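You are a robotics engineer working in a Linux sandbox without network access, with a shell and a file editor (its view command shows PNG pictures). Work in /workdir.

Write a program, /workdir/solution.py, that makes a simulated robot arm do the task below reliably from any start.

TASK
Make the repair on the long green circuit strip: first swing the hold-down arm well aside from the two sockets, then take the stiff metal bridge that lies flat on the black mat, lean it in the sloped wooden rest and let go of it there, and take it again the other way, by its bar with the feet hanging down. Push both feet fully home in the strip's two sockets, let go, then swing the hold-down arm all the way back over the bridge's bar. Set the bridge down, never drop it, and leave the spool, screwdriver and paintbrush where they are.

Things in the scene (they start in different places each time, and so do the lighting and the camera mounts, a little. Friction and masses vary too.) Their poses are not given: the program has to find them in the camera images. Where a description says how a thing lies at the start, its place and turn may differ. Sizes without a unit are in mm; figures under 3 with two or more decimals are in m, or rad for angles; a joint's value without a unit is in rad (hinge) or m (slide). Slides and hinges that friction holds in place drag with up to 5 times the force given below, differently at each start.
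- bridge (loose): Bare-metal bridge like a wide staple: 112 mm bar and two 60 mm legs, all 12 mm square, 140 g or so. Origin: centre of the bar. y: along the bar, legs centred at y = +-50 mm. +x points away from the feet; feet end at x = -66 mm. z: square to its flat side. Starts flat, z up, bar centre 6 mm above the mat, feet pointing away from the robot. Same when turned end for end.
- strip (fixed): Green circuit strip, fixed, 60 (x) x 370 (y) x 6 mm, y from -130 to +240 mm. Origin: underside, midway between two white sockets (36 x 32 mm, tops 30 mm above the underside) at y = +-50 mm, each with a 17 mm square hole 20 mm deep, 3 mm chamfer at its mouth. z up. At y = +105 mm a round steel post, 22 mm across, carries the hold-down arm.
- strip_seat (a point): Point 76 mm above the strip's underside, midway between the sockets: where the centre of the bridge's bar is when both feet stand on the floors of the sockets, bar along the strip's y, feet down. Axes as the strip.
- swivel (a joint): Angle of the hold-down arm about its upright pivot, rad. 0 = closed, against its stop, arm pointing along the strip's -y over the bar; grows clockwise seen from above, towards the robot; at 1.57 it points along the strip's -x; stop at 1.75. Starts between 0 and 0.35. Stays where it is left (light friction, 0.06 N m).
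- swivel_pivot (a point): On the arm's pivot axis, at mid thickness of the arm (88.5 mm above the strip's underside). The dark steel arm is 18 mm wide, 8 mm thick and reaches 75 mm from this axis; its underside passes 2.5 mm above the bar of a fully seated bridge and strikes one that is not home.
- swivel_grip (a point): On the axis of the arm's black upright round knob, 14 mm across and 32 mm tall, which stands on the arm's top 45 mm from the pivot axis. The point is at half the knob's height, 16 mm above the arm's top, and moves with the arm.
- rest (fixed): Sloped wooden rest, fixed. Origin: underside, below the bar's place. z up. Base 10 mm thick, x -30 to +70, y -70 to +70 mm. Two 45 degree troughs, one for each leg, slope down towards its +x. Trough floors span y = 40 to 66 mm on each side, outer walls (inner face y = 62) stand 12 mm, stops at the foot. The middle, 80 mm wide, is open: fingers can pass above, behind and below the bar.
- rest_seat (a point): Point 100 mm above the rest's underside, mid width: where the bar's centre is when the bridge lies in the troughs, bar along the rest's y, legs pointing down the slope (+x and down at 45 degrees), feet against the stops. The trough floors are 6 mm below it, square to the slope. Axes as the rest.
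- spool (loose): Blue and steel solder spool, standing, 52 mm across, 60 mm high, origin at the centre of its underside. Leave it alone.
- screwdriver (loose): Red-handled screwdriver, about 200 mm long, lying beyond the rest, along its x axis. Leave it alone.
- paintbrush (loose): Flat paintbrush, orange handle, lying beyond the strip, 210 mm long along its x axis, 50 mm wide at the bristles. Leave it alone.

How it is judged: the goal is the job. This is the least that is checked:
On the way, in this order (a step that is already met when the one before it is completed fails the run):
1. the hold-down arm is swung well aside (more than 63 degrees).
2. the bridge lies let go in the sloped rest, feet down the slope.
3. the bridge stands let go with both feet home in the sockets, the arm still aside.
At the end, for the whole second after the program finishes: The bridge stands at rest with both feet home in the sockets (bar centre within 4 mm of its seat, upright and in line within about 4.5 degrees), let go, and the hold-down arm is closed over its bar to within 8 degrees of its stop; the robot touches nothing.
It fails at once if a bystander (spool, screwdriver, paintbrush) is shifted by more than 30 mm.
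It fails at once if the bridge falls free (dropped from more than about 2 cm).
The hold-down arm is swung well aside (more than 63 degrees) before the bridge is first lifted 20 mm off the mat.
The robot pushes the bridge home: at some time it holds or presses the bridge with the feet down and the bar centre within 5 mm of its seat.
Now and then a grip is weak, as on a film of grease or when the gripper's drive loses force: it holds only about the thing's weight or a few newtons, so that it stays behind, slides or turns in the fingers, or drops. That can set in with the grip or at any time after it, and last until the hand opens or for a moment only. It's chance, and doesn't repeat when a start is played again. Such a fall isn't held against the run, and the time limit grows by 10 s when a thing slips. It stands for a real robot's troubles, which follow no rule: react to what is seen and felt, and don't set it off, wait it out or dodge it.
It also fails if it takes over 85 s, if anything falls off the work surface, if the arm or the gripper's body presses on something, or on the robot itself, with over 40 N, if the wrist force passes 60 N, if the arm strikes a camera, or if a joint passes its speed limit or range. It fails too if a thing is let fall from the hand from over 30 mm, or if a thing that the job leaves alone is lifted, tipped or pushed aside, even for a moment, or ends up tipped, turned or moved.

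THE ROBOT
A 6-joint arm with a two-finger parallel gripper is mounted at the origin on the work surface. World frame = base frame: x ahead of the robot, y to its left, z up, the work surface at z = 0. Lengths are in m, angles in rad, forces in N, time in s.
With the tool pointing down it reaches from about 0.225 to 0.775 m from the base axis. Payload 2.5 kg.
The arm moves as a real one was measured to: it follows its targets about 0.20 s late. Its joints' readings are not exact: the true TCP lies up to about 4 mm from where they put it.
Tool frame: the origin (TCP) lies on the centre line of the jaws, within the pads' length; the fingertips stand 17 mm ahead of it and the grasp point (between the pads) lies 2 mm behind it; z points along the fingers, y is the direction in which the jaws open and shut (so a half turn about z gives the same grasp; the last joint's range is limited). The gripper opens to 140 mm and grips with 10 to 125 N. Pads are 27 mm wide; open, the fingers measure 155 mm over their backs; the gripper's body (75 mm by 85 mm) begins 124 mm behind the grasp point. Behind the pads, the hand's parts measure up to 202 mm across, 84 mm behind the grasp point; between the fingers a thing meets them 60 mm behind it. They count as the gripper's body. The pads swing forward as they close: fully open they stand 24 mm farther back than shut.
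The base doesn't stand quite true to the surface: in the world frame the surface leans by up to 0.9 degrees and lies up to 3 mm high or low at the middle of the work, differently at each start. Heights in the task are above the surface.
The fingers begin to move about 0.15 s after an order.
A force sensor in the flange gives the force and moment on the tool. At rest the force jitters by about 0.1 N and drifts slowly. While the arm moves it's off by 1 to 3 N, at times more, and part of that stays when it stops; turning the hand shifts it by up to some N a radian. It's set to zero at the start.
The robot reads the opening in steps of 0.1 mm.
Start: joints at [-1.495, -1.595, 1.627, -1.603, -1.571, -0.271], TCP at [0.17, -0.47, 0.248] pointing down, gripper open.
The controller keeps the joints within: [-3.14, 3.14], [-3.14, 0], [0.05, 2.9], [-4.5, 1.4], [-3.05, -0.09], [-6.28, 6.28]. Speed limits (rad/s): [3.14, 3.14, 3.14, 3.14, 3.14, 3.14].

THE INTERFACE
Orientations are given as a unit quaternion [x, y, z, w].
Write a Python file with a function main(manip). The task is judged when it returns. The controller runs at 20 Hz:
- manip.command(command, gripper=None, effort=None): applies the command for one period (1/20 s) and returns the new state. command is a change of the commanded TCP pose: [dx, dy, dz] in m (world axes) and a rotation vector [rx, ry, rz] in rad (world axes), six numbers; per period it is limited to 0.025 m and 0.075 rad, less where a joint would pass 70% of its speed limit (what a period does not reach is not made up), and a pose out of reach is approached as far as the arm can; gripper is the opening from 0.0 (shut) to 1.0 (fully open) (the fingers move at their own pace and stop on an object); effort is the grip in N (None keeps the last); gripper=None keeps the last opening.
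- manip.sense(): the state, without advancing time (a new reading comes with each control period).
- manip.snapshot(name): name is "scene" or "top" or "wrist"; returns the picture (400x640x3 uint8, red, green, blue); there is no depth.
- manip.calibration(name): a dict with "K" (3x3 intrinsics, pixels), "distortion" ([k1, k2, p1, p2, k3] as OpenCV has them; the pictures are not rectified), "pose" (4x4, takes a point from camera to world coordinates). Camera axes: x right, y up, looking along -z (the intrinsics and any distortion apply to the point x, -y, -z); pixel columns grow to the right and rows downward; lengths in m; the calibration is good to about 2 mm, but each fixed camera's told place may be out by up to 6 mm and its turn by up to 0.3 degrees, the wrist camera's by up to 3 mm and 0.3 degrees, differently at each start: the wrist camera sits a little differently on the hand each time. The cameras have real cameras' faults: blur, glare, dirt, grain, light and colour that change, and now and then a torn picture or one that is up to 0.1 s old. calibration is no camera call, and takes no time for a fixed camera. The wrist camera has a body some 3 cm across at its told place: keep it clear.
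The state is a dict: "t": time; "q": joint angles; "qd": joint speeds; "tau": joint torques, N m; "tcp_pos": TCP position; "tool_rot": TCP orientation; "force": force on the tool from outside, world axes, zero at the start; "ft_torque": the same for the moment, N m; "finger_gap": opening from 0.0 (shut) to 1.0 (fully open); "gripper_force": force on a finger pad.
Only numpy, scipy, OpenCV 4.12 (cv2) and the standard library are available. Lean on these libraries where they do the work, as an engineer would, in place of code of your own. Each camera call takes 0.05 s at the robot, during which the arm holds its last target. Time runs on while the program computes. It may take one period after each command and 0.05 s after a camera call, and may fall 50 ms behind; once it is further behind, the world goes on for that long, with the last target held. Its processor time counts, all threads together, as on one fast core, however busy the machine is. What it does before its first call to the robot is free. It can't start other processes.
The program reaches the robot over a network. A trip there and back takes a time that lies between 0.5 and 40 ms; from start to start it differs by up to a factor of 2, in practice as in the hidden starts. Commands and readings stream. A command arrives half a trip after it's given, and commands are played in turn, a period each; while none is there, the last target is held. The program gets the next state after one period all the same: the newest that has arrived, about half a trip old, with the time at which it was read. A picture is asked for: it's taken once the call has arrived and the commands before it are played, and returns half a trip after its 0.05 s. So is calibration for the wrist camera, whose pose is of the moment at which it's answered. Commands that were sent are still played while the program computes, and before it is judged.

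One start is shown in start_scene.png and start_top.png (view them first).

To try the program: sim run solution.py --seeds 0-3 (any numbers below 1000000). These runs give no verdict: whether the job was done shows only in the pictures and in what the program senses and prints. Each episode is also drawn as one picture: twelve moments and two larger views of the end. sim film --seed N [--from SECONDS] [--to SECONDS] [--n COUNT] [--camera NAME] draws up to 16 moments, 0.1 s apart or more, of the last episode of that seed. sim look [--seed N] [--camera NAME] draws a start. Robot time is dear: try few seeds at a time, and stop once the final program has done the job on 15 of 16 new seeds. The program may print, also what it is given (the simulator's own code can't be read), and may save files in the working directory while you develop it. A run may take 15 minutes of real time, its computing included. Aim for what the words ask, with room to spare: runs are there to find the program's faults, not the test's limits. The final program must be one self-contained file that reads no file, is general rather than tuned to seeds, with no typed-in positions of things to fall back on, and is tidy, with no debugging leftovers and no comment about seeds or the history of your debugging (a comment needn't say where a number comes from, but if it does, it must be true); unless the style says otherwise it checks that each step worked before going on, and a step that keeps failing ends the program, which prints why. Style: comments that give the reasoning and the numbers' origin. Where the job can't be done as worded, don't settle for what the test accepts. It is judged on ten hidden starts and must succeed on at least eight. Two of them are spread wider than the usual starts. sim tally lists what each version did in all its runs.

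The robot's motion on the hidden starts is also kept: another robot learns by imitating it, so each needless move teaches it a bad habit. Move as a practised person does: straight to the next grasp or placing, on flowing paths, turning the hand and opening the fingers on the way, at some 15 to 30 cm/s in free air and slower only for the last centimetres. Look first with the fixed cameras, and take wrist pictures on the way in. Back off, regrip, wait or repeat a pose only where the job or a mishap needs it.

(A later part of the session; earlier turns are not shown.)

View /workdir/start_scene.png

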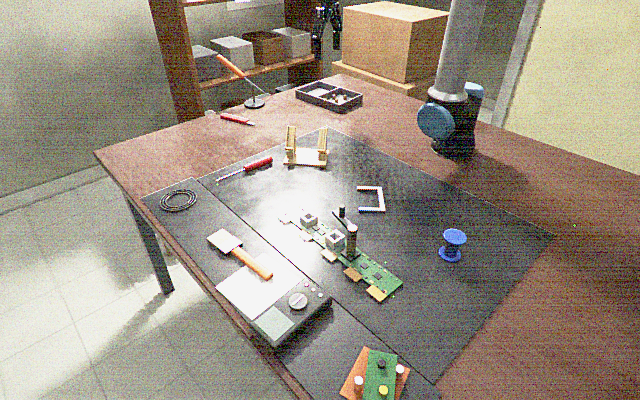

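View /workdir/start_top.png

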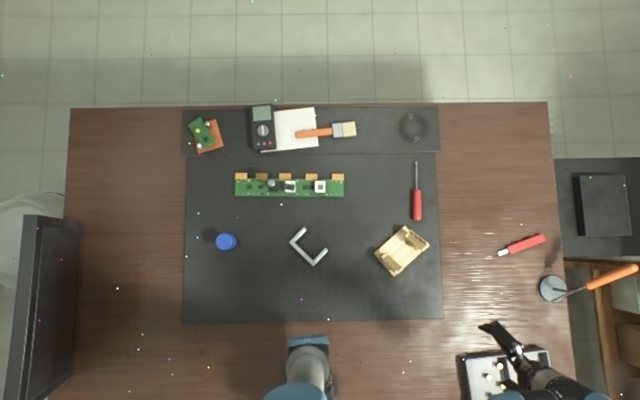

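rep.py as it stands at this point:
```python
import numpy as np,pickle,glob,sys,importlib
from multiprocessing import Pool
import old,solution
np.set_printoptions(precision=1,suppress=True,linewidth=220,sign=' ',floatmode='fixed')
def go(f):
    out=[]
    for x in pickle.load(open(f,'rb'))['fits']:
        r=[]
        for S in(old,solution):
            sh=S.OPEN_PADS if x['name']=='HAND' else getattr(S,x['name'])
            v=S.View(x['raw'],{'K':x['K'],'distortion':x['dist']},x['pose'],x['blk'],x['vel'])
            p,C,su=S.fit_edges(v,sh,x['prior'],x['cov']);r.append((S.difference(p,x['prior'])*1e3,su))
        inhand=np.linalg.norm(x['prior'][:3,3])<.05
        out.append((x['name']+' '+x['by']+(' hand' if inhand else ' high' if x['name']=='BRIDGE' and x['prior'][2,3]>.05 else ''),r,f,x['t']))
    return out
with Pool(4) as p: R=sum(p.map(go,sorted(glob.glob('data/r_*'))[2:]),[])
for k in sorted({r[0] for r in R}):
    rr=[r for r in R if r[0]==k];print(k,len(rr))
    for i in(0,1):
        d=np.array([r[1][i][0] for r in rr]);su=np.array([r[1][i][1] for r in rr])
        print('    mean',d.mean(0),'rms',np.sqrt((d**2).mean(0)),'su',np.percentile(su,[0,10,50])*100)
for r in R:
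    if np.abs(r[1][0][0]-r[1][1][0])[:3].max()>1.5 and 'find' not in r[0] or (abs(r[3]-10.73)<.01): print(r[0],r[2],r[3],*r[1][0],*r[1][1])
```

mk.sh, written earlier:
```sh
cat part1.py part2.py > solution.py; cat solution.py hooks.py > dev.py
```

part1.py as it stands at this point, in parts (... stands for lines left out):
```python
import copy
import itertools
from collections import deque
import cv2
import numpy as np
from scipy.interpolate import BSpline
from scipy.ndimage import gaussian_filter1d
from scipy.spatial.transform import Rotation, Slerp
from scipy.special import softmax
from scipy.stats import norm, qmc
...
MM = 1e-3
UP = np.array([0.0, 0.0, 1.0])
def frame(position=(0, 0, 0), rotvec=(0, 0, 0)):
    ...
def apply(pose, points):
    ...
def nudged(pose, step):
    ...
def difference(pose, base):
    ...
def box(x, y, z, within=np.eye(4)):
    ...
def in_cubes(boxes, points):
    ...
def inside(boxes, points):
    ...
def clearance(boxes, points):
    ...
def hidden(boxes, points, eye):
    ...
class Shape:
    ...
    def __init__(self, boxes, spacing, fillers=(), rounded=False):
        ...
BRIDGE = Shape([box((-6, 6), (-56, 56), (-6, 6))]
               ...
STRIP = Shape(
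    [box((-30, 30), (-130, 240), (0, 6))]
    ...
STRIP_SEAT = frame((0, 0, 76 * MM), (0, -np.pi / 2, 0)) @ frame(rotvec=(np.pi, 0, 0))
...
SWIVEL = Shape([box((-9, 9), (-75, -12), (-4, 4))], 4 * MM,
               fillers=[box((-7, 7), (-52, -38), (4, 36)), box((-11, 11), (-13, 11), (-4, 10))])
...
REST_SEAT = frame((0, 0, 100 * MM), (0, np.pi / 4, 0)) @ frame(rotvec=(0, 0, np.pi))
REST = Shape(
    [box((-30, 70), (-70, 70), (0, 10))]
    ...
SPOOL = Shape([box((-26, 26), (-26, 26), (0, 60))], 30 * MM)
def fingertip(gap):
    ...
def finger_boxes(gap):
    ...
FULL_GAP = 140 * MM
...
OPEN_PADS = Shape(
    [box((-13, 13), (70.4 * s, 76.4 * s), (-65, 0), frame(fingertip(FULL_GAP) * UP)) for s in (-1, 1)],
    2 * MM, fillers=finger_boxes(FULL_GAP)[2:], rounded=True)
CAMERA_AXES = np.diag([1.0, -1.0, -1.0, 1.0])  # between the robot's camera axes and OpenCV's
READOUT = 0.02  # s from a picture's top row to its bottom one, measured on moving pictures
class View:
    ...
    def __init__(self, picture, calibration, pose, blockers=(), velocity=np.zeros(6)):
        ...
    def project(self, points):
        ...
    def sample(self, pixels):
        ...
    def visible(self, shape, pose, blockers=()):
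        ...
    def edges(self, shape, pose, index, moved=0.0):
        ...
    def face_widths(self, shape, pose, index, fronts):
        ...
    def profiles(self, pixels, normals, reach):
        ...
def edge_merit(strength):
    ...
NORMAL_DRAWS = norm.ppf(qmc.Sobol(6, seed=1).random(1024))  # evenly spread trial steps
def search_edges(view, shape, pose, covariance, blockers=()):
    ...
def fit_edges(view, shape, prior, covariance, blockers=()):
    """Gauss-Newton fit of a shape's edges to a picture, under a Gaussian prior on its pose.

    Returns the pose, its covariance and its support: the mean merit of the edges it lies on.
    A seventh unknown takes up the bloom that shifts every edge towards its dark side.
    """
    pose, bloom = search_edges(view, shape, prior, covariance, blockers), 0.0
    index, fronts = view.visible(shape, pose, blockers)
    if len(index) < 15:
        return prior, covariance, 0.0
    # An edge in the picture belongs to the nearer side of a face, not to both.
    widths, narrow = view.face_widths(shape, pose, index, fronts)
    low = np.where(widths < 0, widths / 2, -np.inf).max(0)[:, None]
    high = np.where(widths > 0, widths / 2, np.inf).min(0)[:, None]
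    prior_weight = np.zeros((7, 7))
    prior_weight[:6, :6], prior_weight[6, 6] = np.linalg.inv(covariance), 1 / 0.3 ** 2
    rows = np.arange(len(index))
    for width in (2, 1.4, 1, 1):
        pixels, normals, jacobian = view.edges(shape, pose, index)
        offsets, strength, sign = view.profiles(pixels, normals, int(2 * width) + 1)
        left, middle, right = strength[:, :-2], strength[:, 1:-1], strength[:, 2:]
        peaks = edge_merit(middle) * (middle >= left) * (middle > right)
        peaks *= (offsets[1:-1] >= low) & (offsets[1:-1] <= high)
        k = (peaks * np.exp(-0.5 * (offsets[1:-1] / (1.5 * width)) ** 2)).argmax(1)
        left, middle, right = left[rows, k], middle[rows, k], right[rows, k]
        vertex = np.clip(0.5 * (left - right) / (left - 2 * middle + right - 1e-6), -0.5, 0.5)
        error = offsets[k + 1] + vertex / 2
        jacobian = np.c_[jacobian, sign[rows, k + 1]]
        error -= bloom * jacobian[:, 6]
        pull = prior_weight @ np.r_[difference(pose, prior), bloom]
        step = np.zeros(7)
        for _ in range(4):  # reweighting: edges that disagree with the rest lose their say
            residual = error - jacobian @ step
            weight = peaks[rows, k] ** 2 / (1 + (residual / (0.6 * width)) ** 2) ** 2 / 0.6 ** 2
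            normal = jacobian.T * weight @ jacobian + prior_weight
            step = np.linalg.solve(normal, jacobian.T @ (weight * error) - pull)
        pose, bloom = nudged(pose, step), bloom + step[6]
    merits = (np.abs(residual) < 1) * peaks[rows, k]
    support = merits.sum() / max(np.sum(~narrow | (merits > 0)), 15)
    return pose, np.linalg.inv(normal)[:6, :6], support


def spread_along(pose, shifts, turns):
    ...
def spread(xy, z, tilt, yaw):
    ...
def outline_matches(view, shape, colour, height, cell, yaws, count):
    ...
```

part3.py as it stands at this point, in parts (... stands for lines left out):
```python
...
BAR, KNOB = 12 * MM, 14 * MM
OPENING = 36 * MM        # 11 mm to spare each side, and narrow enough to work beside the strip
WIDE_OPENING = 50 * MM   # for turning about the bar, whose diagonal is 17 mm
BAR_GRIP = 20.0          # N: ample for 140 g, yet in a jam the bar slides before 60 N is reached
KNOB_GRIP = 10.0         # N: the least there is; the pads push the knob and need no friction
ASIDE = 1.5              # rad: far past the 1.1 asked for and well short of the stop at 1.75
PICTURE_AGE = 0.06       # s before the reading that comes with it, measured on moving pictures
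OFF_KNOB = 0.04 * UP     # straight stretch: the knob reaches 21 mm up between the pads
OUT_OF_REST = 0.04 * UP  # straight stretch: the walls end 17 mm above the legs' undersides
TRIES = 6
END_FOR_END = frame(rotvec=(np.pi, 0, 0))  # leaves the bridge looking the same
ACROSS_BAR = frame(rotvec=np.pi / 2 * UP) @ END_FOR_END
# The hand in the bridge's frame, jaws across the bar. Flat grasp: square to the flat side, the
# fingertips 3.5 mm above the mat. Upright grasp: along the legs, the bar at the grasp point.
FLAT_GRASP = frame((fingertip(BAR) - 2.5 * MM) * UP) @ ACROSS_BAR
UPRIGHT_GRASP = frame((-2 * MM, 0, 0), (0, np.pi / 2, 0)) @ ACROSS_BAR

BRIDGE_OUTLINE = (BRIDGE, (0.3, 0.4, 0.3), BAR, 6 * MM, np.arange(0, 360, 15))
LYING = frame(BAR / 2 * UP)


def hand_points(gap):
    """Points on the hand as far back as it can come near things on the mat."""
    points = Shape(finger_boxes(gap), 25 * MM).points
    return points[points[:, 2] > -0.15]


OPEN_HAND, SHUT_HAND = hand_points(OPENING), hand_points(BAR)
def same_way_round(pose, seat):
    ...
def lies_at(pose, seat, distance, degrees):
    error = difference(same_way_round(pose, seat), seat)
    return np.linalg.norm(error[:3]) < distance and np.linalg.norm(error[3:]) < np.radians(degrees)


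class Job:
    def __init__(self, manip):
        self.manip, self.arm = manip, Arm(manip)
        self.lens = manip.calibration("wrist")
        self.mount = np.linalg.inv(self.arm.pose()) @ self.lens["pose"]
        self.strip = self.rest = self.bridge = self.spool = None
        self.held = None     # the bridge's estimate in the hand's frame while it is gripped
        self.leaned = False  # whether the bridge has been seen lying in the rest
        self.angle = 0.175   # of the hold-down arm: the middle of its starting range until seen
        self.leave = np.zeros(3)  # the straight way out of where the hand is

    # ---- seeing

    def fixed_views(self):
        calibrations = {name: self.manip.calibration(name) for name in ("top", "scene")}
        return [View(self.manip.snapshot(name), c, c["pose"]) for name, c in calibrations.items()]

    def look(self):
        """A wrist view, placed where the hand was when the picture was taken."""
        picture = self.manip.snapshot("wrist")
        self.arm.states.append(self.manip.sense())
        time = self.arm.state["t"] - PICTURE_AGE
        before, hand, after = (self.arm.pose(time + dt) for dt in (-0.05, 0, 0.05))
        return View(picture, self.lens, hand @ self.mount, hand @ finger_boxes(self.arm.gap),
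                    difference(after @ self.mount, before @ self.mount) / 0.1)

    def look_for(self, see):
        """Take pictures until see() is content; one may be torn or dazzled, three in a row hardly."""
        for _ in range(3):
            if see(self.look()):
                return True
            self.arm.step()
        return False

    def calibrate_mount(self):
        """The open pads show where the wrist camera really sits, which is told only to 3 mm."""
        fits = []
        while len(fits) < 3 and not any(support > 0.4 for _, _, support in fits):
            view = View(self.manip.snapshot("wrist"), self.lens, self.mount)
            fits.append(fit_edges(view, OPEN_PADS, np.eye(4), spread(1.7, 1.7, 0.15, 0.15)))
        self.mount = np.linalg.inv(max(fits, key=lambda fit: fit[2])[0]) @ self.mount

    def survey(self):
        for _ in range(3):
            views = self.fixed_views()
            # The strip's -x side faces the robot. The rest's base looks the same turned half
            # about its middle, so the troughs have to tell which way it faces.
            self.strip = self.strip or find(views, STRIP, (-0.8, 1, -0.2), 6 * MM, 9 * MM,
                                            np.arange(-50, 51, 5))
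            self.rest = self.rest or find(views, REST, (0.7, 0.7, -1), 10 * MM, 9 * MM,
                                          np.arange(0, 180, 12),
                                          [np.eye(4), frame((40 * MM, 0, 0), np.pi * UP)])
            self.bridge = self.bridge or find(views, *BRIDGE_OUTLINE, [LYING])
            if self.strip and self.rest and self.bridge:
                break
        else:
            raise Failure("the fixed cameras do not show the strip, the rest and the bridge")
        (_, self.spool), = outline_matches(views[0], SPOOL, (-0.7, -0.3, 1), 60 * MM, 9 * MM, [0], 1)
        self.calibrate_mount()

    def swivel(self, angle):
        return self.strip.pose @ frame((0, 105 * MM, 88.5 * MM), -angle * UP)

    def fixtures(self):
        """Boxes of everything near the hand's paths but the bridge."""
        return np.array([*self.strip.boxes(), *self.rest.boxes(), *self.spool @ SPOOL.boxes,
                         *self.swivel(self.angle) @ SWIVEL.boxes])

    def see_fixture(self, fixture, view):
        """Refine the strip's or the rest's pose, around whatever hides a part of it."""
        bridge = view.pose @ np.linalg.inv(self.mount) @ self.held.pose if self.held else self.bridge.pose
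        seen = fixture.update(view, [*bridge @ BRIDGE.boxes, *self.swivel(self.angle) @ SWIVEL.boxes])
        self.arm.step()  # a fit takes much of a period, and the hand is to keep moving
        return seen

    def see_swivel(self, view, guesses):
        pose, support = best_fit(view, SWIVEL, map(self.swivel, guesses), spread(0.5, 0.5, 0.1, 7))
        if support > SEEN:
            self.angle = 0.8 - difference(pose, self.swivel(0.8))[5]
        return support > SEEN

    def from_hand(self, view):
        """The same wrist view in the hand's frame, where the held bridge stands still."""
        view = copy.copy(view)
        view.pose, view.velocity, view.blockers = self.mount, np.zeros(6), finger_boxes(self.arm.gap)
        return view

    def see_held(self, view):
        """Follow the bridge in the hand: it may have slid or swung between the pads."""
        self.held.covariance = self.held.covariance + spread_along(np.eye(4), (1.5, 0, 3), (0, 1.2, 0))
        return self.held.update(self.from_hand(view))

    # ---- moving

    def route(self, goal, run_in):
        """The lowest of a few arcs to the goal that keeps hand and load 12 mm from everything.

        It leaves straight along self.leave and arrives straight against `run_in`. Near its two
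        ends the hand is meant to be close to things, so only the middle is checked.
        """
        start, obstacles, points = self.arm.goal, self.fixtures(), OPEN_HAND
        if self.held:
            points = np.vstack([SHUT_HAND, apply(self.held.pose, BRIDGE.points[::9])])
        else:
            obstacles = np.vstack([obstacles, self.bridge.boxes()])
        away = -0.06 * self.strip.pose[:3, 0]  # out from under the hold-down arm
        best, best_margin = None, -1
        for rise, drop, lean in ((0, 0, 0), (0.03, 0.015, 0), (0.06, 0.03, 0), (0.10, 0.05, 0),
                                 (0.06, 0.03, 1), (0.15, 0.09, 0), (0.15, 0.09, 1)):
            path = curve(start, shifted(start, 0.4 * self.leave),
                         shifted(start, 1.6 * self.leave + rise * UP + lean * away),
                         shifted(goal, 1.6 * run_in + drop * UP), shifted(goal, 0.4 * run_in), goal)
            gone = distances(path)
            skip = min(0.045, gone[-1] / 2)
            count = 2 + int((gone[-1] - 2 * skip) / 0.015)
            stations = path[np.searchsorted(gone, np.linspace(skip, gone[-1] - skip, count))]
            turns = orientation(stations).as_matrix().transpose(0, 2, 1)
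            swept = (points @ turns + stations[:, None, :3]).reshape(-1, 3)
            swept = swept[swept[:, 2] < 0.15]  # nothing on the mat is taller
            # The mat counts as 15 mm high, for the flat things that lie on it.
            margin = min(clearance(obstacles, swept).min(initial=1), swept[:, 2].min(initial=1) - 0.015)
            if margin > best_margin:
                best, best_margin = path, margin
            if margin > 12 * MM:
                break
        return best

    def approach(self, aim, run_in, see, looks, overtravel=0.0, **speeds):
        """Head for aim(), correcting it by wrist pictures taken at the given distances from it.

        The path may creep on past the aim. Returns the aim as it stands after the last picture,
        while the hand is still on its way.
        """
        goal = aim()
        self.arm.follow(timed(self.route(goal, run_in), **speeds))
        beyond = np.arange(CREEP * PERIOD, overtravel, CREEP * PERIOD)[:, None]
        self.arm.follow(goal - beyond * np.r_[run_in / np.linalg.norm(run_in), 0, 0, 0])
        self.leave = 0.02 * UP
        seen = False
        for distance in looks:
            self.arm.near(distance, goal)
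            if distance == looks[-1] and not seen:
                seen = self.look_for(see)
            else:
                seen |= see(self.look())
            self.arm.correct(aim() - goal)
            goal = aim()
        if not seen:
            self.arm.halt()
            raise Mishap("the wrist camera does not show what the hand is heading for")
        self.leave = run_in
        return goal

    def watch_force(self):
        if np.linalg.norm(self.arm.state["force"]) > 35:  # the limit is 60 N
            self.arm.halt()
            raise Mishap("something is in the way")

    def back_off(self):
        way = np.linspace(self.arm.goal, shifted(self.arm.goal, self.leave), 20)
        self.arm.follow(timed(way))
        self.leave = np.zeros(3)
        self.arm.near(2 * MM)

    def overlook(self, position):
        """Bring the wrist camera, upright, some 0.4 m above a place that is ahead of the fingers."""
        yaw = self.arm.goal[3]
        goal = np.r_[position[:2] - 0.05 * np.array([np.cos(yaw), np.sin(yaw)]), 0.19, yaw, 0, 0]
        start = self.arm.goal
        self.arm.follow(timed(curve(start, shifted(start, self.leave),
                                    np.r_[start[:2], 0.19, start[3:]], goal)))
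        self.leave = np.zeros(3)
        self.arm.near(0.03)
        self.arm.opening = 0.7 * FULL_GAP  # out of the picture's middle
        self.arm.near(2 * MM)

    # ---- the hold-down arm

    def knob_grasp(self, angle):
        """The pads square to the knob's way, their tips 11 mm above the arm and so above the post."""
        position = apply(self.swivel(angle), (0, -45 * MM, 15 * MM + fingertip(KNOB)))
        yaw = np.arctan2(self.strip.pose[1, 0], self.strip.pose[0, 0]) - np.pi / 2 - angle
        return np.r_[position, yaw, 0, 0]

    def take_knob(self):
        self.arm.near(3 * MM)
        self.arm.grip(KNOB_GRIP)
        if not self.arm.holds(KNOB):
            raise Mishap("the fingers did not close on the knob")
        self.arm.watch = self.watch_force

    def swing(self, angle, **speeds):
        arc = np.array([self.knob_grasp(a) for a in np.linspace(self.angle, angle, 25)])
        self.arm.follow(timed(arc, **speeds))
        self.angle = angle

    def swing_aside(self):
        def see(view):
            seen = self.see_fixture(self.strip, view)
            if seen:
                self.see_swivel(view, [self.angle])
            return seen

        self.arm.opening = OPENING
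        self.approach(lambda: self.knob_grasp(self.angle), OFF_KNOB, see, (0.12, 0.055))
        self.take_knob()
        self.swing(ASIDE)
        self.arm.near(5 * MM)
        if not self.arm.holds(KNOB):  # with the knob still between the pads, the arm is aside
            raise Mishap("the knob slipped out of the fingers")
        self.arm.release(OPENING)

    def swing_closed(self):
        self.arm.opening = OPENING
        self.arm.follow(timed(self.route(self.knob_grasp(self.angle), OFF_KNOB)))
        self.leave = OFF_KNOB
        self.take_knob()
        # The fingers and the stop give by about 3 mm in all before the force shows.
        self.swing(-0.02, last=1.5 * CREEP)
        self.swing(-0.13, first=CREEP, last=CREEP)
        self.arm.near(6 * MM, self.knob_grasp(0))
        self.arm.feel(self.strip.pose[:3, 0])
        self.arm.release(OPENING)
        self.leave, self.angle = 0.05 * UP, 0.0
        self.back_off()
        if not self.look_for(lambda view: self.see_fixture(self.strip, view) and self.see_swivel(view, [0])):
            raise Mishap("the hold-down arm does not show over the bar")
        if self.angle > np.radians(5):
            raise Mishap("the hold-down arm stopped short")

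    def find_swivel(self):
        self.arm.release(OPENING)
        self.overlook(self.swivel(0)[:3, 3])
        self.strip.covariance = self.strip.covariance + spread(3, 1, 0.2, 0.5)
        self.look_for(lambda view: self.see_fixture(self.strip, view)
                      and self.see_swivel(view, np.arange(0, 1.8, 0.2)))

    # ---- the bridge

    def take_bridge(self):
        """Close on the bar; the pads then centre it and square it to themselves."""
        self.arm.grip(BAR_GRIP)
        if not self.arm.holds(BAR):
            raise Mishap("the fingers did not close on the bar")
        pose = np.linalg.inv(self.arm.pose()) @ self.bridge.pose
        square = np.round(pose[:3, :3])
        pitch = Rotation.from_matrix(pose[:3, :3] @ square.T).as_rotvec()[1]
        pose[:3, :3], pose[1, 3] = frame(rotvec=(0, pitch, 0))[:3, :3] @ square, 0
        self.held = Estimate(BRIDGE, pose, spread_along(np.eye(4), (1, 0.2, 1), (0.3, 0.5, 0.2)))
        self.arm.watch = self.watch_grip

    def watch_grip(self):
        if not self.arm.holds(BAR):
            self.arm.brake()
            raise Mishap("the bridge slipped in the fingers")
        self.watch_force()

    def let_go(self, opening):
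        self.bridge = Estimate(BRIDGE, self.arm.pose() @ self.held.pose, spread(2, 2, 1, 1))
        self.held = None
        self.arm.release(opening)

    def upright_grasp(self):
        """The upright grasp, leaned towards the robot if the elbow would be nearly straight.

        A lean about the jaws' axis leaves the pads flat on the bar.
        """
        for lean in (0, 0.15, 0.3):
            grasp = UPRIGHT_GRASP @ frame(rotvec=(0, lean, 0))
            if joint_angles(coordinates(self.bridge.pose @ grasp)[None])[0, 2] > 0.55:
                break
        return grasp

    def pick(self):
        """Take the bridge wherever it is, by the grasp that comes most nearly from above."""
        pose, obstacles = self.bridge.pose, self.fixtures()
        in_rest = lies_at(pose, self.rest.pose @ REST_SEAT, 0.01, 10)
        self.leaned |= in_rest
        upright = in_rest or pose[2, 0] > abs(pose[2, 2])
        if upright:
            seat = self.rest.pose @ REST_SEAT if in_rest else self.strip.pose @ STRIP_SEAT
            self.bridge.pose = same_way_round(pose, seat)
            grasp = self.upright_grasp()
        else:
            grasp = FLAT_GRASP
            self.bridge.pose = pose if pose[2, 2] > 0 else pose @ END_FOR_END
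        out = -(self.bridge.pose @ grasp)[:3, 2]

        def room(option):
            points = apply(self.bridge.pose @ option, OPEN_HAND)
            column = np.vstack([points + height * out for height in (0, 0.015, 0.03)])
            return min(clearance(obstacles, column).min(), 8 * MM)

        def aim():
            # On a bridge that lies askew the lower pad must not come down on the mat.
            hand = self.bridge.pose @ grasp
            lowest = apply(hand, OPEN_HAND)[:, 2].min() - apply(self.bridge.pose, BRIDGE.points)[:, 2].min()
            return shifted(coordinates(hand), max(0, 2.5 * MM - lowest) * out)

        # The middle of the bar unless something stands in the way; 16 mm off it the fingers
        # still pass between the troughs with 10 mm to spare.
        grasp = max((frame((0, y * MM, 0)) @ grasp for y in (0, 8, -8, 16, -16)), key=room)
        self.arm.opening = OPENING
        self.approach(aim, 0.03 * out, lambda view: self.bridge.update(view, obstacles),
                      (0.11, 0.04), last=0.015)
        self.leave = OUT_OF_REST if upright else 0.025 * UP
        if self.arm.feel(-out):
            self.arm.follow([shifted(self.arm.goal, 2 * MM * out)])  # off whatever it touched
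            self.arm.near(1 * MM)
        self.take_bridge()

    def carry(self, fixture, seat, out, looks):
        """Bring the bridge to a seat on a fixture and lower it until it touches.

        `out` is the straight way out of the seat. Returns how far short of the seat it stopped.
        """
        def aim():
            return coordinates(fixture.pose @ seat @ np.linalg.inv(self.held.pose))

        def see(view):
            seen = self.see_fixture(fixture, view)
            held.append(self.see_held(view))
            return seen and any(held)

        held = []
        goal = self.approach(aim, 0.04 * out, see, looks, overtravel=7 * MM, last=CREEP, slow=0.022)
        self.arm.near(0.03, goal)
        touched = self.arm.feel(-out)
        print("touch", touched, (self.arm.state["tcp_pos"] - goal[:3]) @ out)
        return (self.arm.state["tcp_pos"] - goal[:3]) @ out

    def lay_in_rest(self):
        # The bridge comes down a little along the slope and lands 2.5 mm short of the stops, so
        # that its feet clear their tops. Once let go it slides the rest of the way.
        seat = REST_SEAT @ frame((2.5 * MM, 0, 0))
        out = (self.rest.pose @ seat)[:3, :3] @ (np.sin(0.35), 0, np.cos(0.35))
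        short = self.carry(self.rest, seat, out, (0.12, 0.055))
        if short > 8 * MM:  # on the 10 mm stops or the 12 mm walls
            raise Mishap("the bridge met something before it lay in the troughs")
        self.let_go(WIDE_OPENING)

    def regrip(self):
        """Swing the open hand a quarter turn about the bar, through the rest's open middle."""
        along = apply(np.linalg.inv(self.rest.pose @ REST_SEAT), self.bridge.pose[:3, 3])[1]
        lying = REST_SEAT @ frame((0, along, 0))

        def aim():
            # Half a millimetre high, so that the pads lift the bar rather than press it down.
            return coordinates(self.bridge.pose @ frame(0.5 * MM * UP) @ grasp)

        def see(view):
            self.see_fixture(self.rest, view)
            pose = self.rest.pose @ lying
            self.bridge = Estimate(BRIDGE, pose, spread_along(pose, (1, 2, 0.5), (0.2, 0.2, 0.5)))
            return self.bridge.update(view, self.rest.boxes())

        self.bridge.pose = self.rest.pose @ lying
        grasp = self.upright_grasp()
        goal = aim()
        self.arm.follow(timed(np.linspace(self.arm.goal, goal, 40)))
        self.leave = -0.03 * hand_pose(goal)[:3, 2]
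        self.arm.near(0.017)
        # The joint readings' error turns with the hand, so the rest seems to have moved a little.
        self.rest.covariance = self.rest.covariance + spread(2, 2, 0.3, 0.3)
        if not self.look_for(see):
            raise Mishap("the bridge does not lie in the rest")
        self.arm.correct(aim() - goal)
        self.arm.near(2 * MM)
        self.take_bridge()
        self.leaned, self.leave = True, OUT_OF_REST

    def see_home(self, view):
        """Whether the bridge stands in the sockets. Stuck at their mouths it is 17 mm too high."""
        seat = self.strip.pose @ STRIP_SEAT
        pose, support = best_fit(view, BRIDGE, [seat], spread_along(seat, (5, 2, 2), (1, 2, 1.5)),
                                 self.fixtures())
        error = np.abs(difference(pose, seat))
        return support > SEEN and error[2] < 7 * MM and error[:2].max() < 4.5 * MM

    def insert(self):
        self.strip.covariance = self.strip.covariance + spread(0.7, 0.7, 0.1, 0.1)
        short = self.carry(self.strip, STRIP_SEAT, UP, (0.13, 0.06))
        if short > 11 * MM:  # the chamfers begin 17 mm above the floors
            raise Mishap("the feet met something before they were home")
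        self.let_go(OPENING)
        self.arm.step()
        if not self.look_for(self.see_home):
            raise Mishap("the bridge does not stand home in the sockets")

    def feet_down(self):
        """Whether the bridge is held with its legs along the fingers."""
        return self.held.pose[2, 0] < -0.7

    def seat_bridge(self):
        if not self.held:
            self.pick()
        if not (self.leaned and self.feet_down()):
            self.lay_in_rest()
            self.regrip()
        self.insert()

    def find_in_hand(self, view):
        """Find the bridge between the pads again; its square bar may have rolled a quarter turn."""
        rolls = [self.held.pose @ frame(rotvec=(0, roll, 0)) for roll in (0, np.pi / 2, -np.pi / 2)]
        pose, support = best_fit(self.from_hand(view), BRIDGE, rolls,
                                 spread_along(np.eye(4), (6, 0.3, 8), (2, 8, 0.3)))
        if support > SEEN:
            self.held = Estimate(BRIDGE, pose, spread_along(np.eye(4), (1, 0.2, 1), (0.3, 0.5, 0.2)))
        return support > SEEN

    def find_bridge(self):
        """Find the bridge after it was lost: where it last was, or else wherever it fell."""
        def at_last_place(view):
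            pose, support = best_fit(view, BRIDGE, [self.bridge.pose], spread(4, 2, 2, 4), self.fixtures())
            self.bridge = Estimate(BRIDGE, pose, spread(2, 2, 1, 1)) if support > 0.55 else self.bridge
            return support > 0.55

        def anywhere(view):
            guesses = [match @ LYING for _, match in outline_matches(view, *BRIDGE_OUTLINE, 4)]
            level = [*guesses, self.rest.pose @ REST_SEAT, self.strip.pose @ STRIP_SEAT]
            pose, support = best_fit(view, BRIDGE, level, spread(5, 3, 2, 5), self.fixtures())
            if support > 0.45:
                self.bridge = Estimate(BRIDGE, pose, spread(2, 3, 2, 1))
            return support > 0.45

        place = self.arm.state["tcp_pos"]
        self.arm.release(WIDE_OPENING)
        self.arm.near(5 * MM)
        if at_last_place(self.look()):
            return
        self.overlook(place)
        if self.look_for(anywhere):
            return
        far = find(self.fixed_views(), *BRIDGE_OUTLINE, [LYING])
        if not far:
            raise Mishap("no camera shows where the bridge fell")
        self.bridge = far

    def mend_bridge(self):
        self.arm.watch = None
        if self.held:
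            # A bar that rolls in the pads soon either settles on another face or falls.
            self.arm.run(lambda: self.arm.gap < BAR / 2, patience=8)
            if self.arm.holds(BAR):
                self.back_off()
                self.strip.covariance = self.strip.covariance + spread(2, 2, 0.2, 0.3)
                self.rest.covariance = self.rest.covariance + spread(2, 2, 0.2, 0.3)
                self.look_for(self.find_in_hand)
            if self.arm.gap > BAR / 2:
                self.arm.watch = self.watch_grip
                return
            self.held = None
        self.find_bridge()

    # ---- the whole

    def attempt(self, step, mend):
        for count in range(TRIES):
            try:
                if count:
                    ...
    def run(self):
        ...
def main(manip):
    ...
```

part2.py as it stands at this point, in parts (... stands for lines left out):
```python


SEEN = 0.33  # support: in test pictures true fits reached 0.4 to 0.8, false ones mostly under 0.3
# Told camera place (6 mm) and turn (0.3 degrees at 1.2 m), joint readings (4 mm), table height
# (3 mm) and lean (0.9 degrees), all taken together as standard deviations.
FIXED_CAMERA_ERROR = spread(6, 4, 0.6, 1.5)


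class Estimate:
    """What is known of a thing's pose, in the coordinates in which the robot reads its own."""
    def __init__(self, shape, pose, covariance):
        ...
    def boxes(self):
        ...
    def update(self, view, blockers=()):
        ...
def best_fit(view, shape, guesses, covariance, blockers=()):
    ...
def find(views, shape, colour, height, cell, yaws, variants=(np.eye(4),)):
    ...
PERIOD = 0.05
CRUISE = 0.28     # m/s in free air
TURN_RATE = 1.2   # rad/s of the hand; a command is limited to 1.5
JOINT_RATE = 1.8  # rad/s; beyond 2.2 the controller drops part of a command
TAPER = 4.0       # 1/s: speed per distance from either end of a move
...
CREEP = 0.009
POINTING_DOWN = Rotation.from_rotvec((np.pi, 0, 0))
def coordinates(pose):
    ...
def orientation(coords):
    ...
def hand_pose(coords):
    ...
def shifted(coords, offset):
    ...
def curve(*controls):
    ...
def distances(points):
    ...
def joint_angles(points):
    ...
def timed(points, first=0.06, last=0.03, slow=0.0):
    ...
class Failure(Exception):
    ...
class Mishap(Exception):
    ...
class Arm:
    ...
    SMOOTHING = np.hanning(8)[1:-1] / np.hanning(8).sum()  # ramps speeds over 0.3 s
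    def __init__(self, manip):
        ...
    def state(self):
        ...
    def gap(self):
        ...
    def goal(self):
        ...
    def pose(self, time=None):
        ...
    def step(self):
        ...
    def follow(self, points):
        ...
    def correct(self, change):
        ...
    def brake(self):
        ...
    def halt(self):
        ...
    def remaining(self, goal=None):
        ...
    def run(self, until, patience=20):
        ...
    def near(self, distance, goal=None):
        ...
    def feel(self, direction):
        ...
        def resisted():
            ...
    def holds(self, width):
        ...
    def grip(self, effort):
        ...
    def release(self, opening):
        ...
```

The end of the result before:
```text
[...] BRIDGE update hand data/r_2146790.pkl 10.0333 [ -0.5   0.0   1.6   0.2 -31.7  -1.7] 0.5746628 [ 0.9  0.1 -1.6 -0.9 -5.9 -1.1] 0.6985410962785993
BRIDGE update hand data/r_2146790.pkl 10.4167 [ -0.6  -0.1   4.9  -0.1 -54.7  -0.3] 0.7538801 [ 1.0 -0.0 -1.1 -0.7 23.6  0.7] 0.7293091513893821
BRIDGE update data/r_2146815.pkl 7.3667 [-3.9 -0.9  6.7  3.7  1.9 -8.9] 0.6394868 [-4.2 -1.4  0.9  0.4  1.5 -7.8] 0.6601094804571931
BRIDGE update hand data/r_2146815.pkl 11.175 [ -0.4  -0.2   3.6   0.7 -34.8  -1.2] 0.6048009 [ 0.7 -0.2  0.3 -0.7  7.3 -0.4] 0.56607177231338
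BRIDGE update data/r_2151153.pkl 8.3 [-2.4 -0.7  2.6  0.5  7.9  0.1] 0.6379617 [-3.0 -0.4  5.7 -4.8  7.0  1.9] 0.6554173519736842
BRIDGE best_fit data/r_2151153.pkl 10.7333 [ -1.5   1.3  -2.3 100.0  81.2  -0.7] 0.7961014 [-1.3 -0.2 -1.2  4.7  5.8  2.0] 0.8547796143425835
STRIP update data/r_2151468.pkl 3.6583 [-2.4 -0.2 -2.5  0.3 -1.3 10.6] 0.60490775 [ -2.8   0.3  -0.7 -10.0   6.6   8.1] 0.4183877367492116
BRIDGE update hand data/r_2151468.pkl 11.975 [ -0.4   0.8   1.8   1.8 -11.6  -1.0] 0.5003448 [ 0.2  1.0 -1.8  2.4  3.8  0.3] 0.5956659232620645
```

```bash
cd /workdir; python3 - <<'E'
s=open('part1.py').read()
s=s.replace("    merits = (np.abs(residual) < 1) * peaks[rows, k]\n    support = merits.sum() / max(np.sum(~narrow | (merits > 0)), 15)\n","    support = (peaks * (np.abs(offsets[1:-1] - (jacobian @ step)[:, None]) < 1.25)).max(1).mean()\n")
s=s.replace('''        peaks *= (offsets[1:-1] >= low) & (offsets[1:-1] <= high)
        k = (peaks * np.exp''','''        own = peaks * (offsets[1:-1] >= low) * (offsets[1:-1] <= high)
        k = (own * np.exp''').replace("weight = peaks[rows, k] ** 2","weight = own[rows, k] ** 2").replace("widths, narrow = view.face_widths(shape, pose, index, fronts)","widths, _ = view.face_widths(shape, pose, index, fronts)")
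s=s.replace("(jacobian @ step)[:, None]) < 1.25","(jacobian @ step + bloom_shift)[:, None]) < 1.25") if 0 else s
open('part1.py','w').write(s)

s=open('part3.py').read()
a=s.index("    def see_home");b=s.index("    def insert")
s=s[:a]+'''    def see_home(self, view):
        """Whether the bridge stands in the sockets.

        Stuck at their mouths it would be 17 mm too high, and leaning it would be off sideways.
        Lengthwise the holes leave it no room to be wrong.
        """
        seat = self.strip.pose @ STRIP_SEAT
        pose, covariance, support = fit_edges(view, BRIDGE, seat, spread_along(seat, (5, 2, 2), (1, 2, 1.5)),
                                              self.fixtures())
        height, _, sideways = np.abs(apply(np.linalg.inv(seat), pose[:3, 3]))
        return support > SEEN and height < 5 * MM + 2 * np.sqrt(covariance[2, 2]) and sideways < 4 * MM

'''+s[b:]
a=s.index("    def find_in_hand");b=s.index("    # ---- the whole")
s=s[:a]+'''    # ---- after a mishap with the bridge

    def find_in_hand(self, view):
        """Find the bridge between the pads again; its square bar may have rolled a quarter turn."""
        rolls = [self.held.pose @ frame(rotvec=(0, roll, 0)) for roll in (0, np.pi / 2, -np.pi / 2)]
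        pose, support = best_fit(self.from_hand(view), BRIDGE, rolls,
                                 spread_along(np.eye(4), (6, 0.3, 8), (1, 8, 0.3)))
        if support > SURE:
            self.held = Estimate(BRIDGE, pose, SQUARE_IN_PADS)
        return support > SURE

    def set_down(self):
        """Lower a bridge that hangs badly onto the free place where it first lay, and let go."""
        start, goal = self.arm.goal, coordinates(self.first_place @ FLAT_GRASP)
        high = 0.21  # hanging feet then clear the knob, the tallest thing on the mat
        way = curve(start, np.r_[start[:2], high, start[3:]], np.r_[start[:2], high, start[3:]],
                    np.r_[goal[:2], high, goal[3:]], shifted(goal, 0.12 * UP), shifted(goal, 2 * MM * UP))
        self.arm.follow(timed(way, last=CREEP, slow=0.08))
        self.arm.near(0.09)
        self.arm.feel(-UP)
        self.leave = 0.03 * UP

    def see_fallen(self, view):
        """Search a wrist view for the bridge: on the mat, in either seat, or propped on something."""
        obstacles = self.fixtures()
        on_mat = [match @ LYING for _, match in outline_matches(view, *BRIDGE_OUTLINE, 3)]
        level = [*on_mat, self.bridge.pose, self.rest.pose @ REST_SEAT, self.strip.pose @ STRIP_SEAT]
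        pose, support = best_fit(view, BRIDGE, level, spread(5, 3, 0.6, 5), obstacles)
        found = Estimate(BRIDGE, pose, spread(2, 2, 0.6, 1))
        tilts = [frame(0.015 * UP, np.radians(turn)) for turn in itertools.product((-25, 0, 25), (-25, 0, 25), [0])]
        askew = [*(guess @ tilt for guess in on_mat for tilt in tilts), *level[3:]]
        pose, askew_support = best_fit(view, BRIDGE, askew, spread(7, 12, 10, 6), obstacles)
        if askew_support > support + 0.08:  # with more freedom a fit is always a little better
            found, support = Estimate(BRIDGE, pose, spread(2, 3, 2, 1)), askew_support
        if support > SURE:
            self.bridge = found
        return support > SURE

    def find_bridge(self):
        """Find the bridge after it was lost: where it last was, or else wherever it fell."""
        place = self.arm.state["tcp_pos"]
        self.arm.release(WIDE_OPENING)
        if np.linalg.norm(self.arm.goal[:3] - self.bridge.pose[:3, 3]) > 0.04:
            self.leave = np.zeros(3)
        self.back_off()
        pose, support = best_fit(self.look(), BRIDGE, [self.bridge.pose], spread(4, 1, 0.4, 4), self.fixtures())
        if support > 0.6:
            self.bridge = Estimate(BRIDGE, pose, spread(2, 1, 0.4, 1))
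            return
        self.overlook(place)
        if self.see_fallen(self.look()):
            return
        # It has bounced out of the picture or lies behind the fingers.
        self.bridge = find(self.fixed_views(), *BRIDGE_OUTLINE, [LYING]) or self.bridge
        self.overlook(self.bridge.pose[:3, 3])
        if not self.look_for(self.see_fallen):
            raise Mishap("no camera shows where the bridge fell")

    def mend_bridge(self):
        self.arm.watch = None
        if self.held and self.arm.gap > BAR / 2:
            self.back_off()
            for fixture in (self.strip, self.rest):
                fixture.covariance = fixture.covariance + spread(2, 2, 0.2, 0.3)
            firm = self.arm.holds(BAR) and self.arm.state["gripper_force"] > 0.6 * BAR_GRIP
            if firm and self.look_for(self.find_in_hand):
                self.arm.watch = self.watch_grip
                return
            if self.arm.gap > BAR / 2:
                self.set_down()
                self.let_go(WIDE_OPENING)
        self.held = None
        self.find_bridge()

'''+s[b:]
s=s.replace("self.held = Estimate(BRIDGE, pose, spread_along(np.eye(4), (1, 0.2, 1), (0.3, 0.5, 0.2)))","self.held = Estimate(BRIDGE, pose, SQUARE_IN_PADS)")
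s=s.replace("LYING = frame(BAR / 2 * UP)\n","LYING = frame(BAR / 2 * UP)\n# Just after gripping; the pads fix the bar's place and turn across them.\nSQUARE_IN_PADS = spread_along(np.eye(4), (1, 0.2, 1), (0.3, 0.5, 0.2))\n")
s=s.replace("self.strip = self.rest = self.bridge = self.spool = None","self.strip = self.rest = self.bridge = self.spool = self.first_place = None")
s=s.replace('''            self.arm.near(1 * MM)
        self.take_bridge()
''','''            self.arm.near(1 * MM)
        if self.first_place is None:
            self.first_place = self.bridge.pose
        self.take_bridge()
''')
s=s.replace('''        out = -(self.bridge.pose @ grasp)[:3, 2]
''','''        out = -(self.bridge.pose @ grasp)[:3, 2]
        if out[2] < 0.6:
            raise Mishap("the bridge lies too steeply for the hand to get at its bar")
''')
s=s.replace('''        if not self.arm.holds(BAR):
            raise Mishap("the fingers did not close on the bar")
''','''        if not self.arm.holds(BAR):
            raise Mishap("the fingers did not close on the bar")
        if self.arm.state["gripper_force"] < 0.3 * BAR_GRIP:
            raise Mishap("the grip feels too weak to lift the bridge")
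''')
s=s.replace('''        self.arm.follow(timed(way))
        self.leave = np.zeros(3)
        self.arm.near(2 * MM)''','''        self.arm.follow(timed(way))
        self.leave = np.zeros(3)
        self.arm.near(4 * MM)''')
open('part3.py','w').write(s)
s=open('part2.py').read()
s=s.replace("# Told camera place","SURE = 0.45  # asked of the best of many guesses\n# Told camera place")
open('part2.py','w').write(s)
E
sh mk.sh; OPENBLAS_NUM_THREADS=1 python3 rep.py | grep -v pkl | cut -c1-150
cat > inj.py <<'E'

# ---- fault injection, development only
_step=Arm.step
INJ={'done':False}
def step(self):
    m=LOG['marks']
    if not INJ['done'] and m and m[-1][0]==STAGE and self.state['t']-m[-1][1]>AFTER:
        INJ['done']=True; o=self.opening; self.opening=.03
        for _ in range(4): w,self.watch=self.watch,None; _step(self); self.watch=w
        self.opening=o
    _step(self)
Arm.step=step
E
(cat dev.py; echo "STAGE,AFTER='lay_in_rest',0.9"; cat inj.py) > dev2.py; sim run dev2.py --seeds 9
```

```text
BRIDGE best_fit 1
    mean [ -1.5   1.3  -2.3 100.0  81.2  -0.7] rms [   1.5    1.3    2.3  100.0   81.2    0.7] su [ 79.6  79.6  79.6]
    mean [-1.3 -0.2 -1.2  4.7  5.8  2.0] rms [ 1.3  0.2  1.2  4.7  5.8  2.0] su [ 62.3  62.3  62.3]
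BRIDGE best_fit high 17
    mean [ 0.4 -1.9  0.5  7.9  2.3  2.4] rms [  0.8   2.9   1.7  12.6   3.4   4.5] su [ 63.2  65.6  75.0]
    mean [ 0.4 -1.9  0.5  7.9  2.2  2.4] rms [  0.8   2.9   1.7  12.6   3.4   4.5] su [ 66.0  66.8  74.9]
BRIDGE find 16
    mean [ -2.9   0.3   0.9  -0.0   0.1 -51.0] rms [  6.4   5.0   1.8   2.7   1.2  86.6] su [ 66.4  70.7  81.4]
    mean [ -2.9   0.3   0.9  -0.2   0.0 -50.7] rms [  6.4   5.0   1.8   2.6   1.2  86.5] su [ 69.8  72.6  83.5]
BRIDGE update 18
    mean [ 0.0 -0.4  1.6  3.4  2.0 -3.4] rms [ 1.3  2.5  2.8  6.9  5.0  6.0] su [ 63.8  64.0  74.5]
    mean [-0.0 -0.4  1.5  1.3  0.8 -3.2] rms [ 1.4  2.5  2.7  4.1  3.6  5.9] su [ 52.1  66.6  78.2]
BRIDGE update hand 32
    mean [ 0.0  0.2  1.0  0.2 -9.9  0.6] rms [  1.0   0.5   1.9   1.0  16.4   2.1] su [ 40.4  46.9  62.1]
    mean [ 0.2  0.2  0.4  0.1 -3.2  0.7] rms [  1.0   0.5   1.5   1.0  11.4   2.2] su [ 46.7  48.0  66.2]
BRIDGE update high 8
    mean [ -0.4   0.4  -0.1 -37.0  24.1   0.4] rms [  1.3   0.6   0.5  45.1  32.6   2.3] su [ 47.2  54.1  73.8]
    mean [ -0.3   0.4  -0.2 -33.4  25.3   0.1] rms [  1.0   0.6   0.5  43.7  32.5   3.4] su [ 50.7  52.8  75.9]
HAND calibrate_mount hand 8
    mean [-0.1  0.4 -0.8  0.4 -0.2 -0.9] rms [ 1.1  0.8  1.7  1.3  0.3  2.3] su [ 54.9  55.6  66.9]
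    mean [-0.1  0.4 -0.8  0.4 -0.2 -0.9] rms [ 1.1  0.8  1.7  1.3  0.3  2.3] su [ 55.8  55.9  62.8]
REST find 32
    mean [ -5.1   0.0   0.9  -0.1   0.0 -20.0] rms [  7.8   6.5   1.7   1.6   1.7  55.3] su [ 39.0  46.8  59.4]
    mean [ -5.2  -0.1   0.9  -0.3   0.0 -18.4] rms [  8.0   6.6   1.5   1.5   1.5  53.5] su [ 46.3  52.0  63.1]
REST update 24
    mean [-0.9 -0.0  0.3 -1.1  3.0  0.5] rms [ 2.1  2.9  3.0  6.6  6.3  7.4] su [ 40.4  47.6  55.9]
    mean [-0.9 -0.0  0.3 -1.6  2.9  0.9] rms [ 2.1  2.9  3.0  6.1  6.2  7.2] su [ 42.2  49.7  57.8]
STRIP find 16
    mean [ 0.4 -1.2  1.1 -1.1  0.4  2.9] rms [  6.2   6.0   2.1   4.1   1.5  27.1] su [ 63.7  65.0  68.5]
    mean [ 0.3 -1.2  1.1 -1.3  0.4  3.2] rms [  6.4   6.0   2.0   4.0   1.2  27.2] su [ 66.3  68.1  73.9]
STRIP update 41
    mean [-0.8 -1.4  0.5  0.4 -1.1  3.1] rms [ 2.2  2.3  1.4  4.6  3.9  6.0] su [ 55.6  60.1  64.5]
    mean [-0.8 -1.3  0.8 -0.6 -0.3  3.1] rms [ 2.2  2.3  1.5  4.7  4.4  6.1] su [ 58.4  60.1  65.2]
SWIVEL best_fit 41
    mean [  0.1  -0.0  -0.0   0.0  -0.0 112.4] rms [   0.2    0.1    0.0    0.0    0.0  201.1] su [  0.0   0.9  42.4]
    mean [  0.1  -0.0  -0.0   0.0   0.0 107.1] rms [   0.1    0.1    0.0    0.0    0.0  196.4] su [  0.0   0.4  48.1]
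seed 9: ran (32.06 s, 0.93 s of it while the program computed)
  peaks (forces smoothed over 0.04 s; joint_speed as a share of its limit): {'wrist_N': 36.94, 'joint_speed': 0.57}
  printed:
    10.6 s: the bridge slipped in the fingers.
    touch True -0.0001379763929155272
    touch True 0.0016509509651023019
    Done: the bridge is home and the arm 1.1 degrees from its stop.
    data/r_2153891.pkl survey@0.0 swing_aside@0.6 pick@6.9 lay_in_rest@9.5 mend_bridge@10.6 pick@13.4 lay_in_rest@15.6 regrip@19.0 insert@21.2 swing_closed@24.8
seed 9 drawn, picture: /workdir/pics/film_15_9.png
1 run
```

```bash
cd /workdir; python3 an.py - p; cat > inj.py <<'E'

# ---- fault injection, development only
_step=Arm.step
def step(self):
    m=LOG['marks']
    if PLAN and m and m[-1][0]==PLAN[0][0] and self.watch and self.state['t']-m[-1][1]>PLAN[0][1] and self.remaining()<PLAN[0][2]:
        print('inject',PLAN.pop(0),'%.1f'%self.state['t']); o=self.opening; self.opening=.03
        for _ in range(4): w,self.watch=self.watch,None; _step(self); self.watch=w
        self.opening=o
    _step(self)
Arm.step=step
E
(cat dev.py; echo "PLAN=[('lay_in_rest',0,.15),('insert',0,.14)]"; cat inj.py) > dev2.py; sim run dev2.py --seeds 10-11;(cat dev.py; echo "PLAN=[('lay_in_rest',0,.09),('insert',0.55,1)]"; cat inj.py) > dev2.py; sim run dev2.py --seeds 12-13
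```

View /workdir/p.png

```text
data/r_2153891.pkl [('survey', 0.025), ('swing_aside', 0.6417), ('pick', 6.9333), ('lay_in_rest', 9.475), ('mend_bridge', 10.625), ('pick', 13.3917), ('lay_in_rest', 15.5917), ('regrip', 18.975), ('insert', 21.2167), ('swing_closed', 24.7583)]
seed 10: stopped at 25.73 s: the force at the wrist passed 60 N (25.73 s, 1.13 s of it while the program computed)
  peaks (forces smoothed over 0.04 s; joint_speed as a share of its limit): {'wrist_N': 65.21, 'joint_speed': 0.43}
  printed:
    inject ('lay_in_rest', 0, 0.15) 10.3
    10.6 s: the bridge slipped in the fingers.
    touch True 0.0003585641553817627
    20.9 s: the fingers did not close on the bar.
    data/r_2154419.pkl survey@0.0 swing_aside@0.5 pick@6.1 lay_in_rest@9.0 mend_bridge@10.6 pick@13.1 lay_in_rest@15.3 regrip@18.3 mend_bridge@20.9 pick@24.0
seed 11: ran (42.13 s, 1.57 s of it while the program computed)
  peaks (forces smoothed over 0.04 s; joint_speed as a share of its limit): {'wrist_N': 28.18, 'joint_speed': 0.53}
  printed:
    inject ('lay_in_rest', 0, 0.15) 11.0
    11.3 s: the bridge slipped in the fingers.
    touch True 0.013019042951766445
    19.7 s: the bridge met something before it lay in the troughs.
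    touch True -0.00097691812260523
    inject ('insert', 0, 0.14) 27.2
    27.5 s: the bridge slipped in the fingers.
    touch False -0.005928134135981367
    Done: the bridge is home and the arm 0.2 degrees from its stop.
    data/r_2154548.pkl survey@0.0 swing_aside@0.6 pick@6.6 lay_in_rest@9.8 mend_bridge@11.3 pick@14.3 lay_in_rest@16.8 mend_bridge@19.7 lay_in_rest@20.7 regrip@22.7 insert@25.1 mend_bridge@27.5 pick@30.1 insert@32.0 swing_closed@34.9
seed 10 drawn, picture: /workdir/pics/film_17_10.png
seed 11 drawn, picture: /workdir/pics/film_17_11.png
2 run
seed 12: ran (48.68 s, 1.76 s of it while the program computed)
  peaks (forces smoothed over 0.04 s; joint_speed as a share of its limit): {'wrist_N': 30.25, 'joint_speed': 0.57}
  printed:
    inject ('lay_in_rest', 0, 0.09) 11.7
    11.9 s: the bridge slipped in the fingers.
    touch True -0.0016101725241814456
    inject ('insert', 0.55, 1) 23.1
    23.3 s: the bridge slipped in the fingers.
    touch True -0.0012831716005671818
    touch True 0.0009971525112198176
    Done: the bridge is home and the arm 0.1 degrees from its stop.
    data/r_2155104.pkl survey@0.0 swing_aside@0.6 pick@6.9 lay_in_rest@9.9 mend_bridge@11.9 pick@15.0 lay_in_rest@17.2 regrip@20.0 insert@22.5 mend_bridge@23.3 pick@26.1 lay_in_rest@30.2 regrip@35.3 insert@37.7 swing_closed@41.4
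seed 13: ran (41.56 s, 1.59 s of it while the program computed)
  peaks (forces smoothed over 0.04 s; joint_speed as a share of its limit): {'wrist_N': 23.01, 'joint_speed': 0.57}
  printed:
    inject ('lay_in_rest', 0, 0.09) 11.7
    11.9 s: the bridge slipped in the fingers.
    inject ('insert', 0.55, 1) 17.7
    17.9 s: the bridge slipped in the fingers.
    touch True 0.0039195804303570475
    touch True 0.0020300450895790467
    Done: the bridge is home and the arm 1.1 degrees from its stop.
    data/r_2155072.pkl survey@0.0 swing_aside@0.5 pick@6.5 lay_in_rest@10.0 mend_bridge@11.9 pick@14.9 insert@17.1 mend_bridge@17.9 pick@20.6 lay_in_rest@24.2 regrip@28.4 insert@30.8 swing_closed@34.3
seed 12 drawn, picture: /workdir/pics/film_19_12.png
seed 13 drawn, picture: /workdir/pics/film_19_13.png
2 run
```

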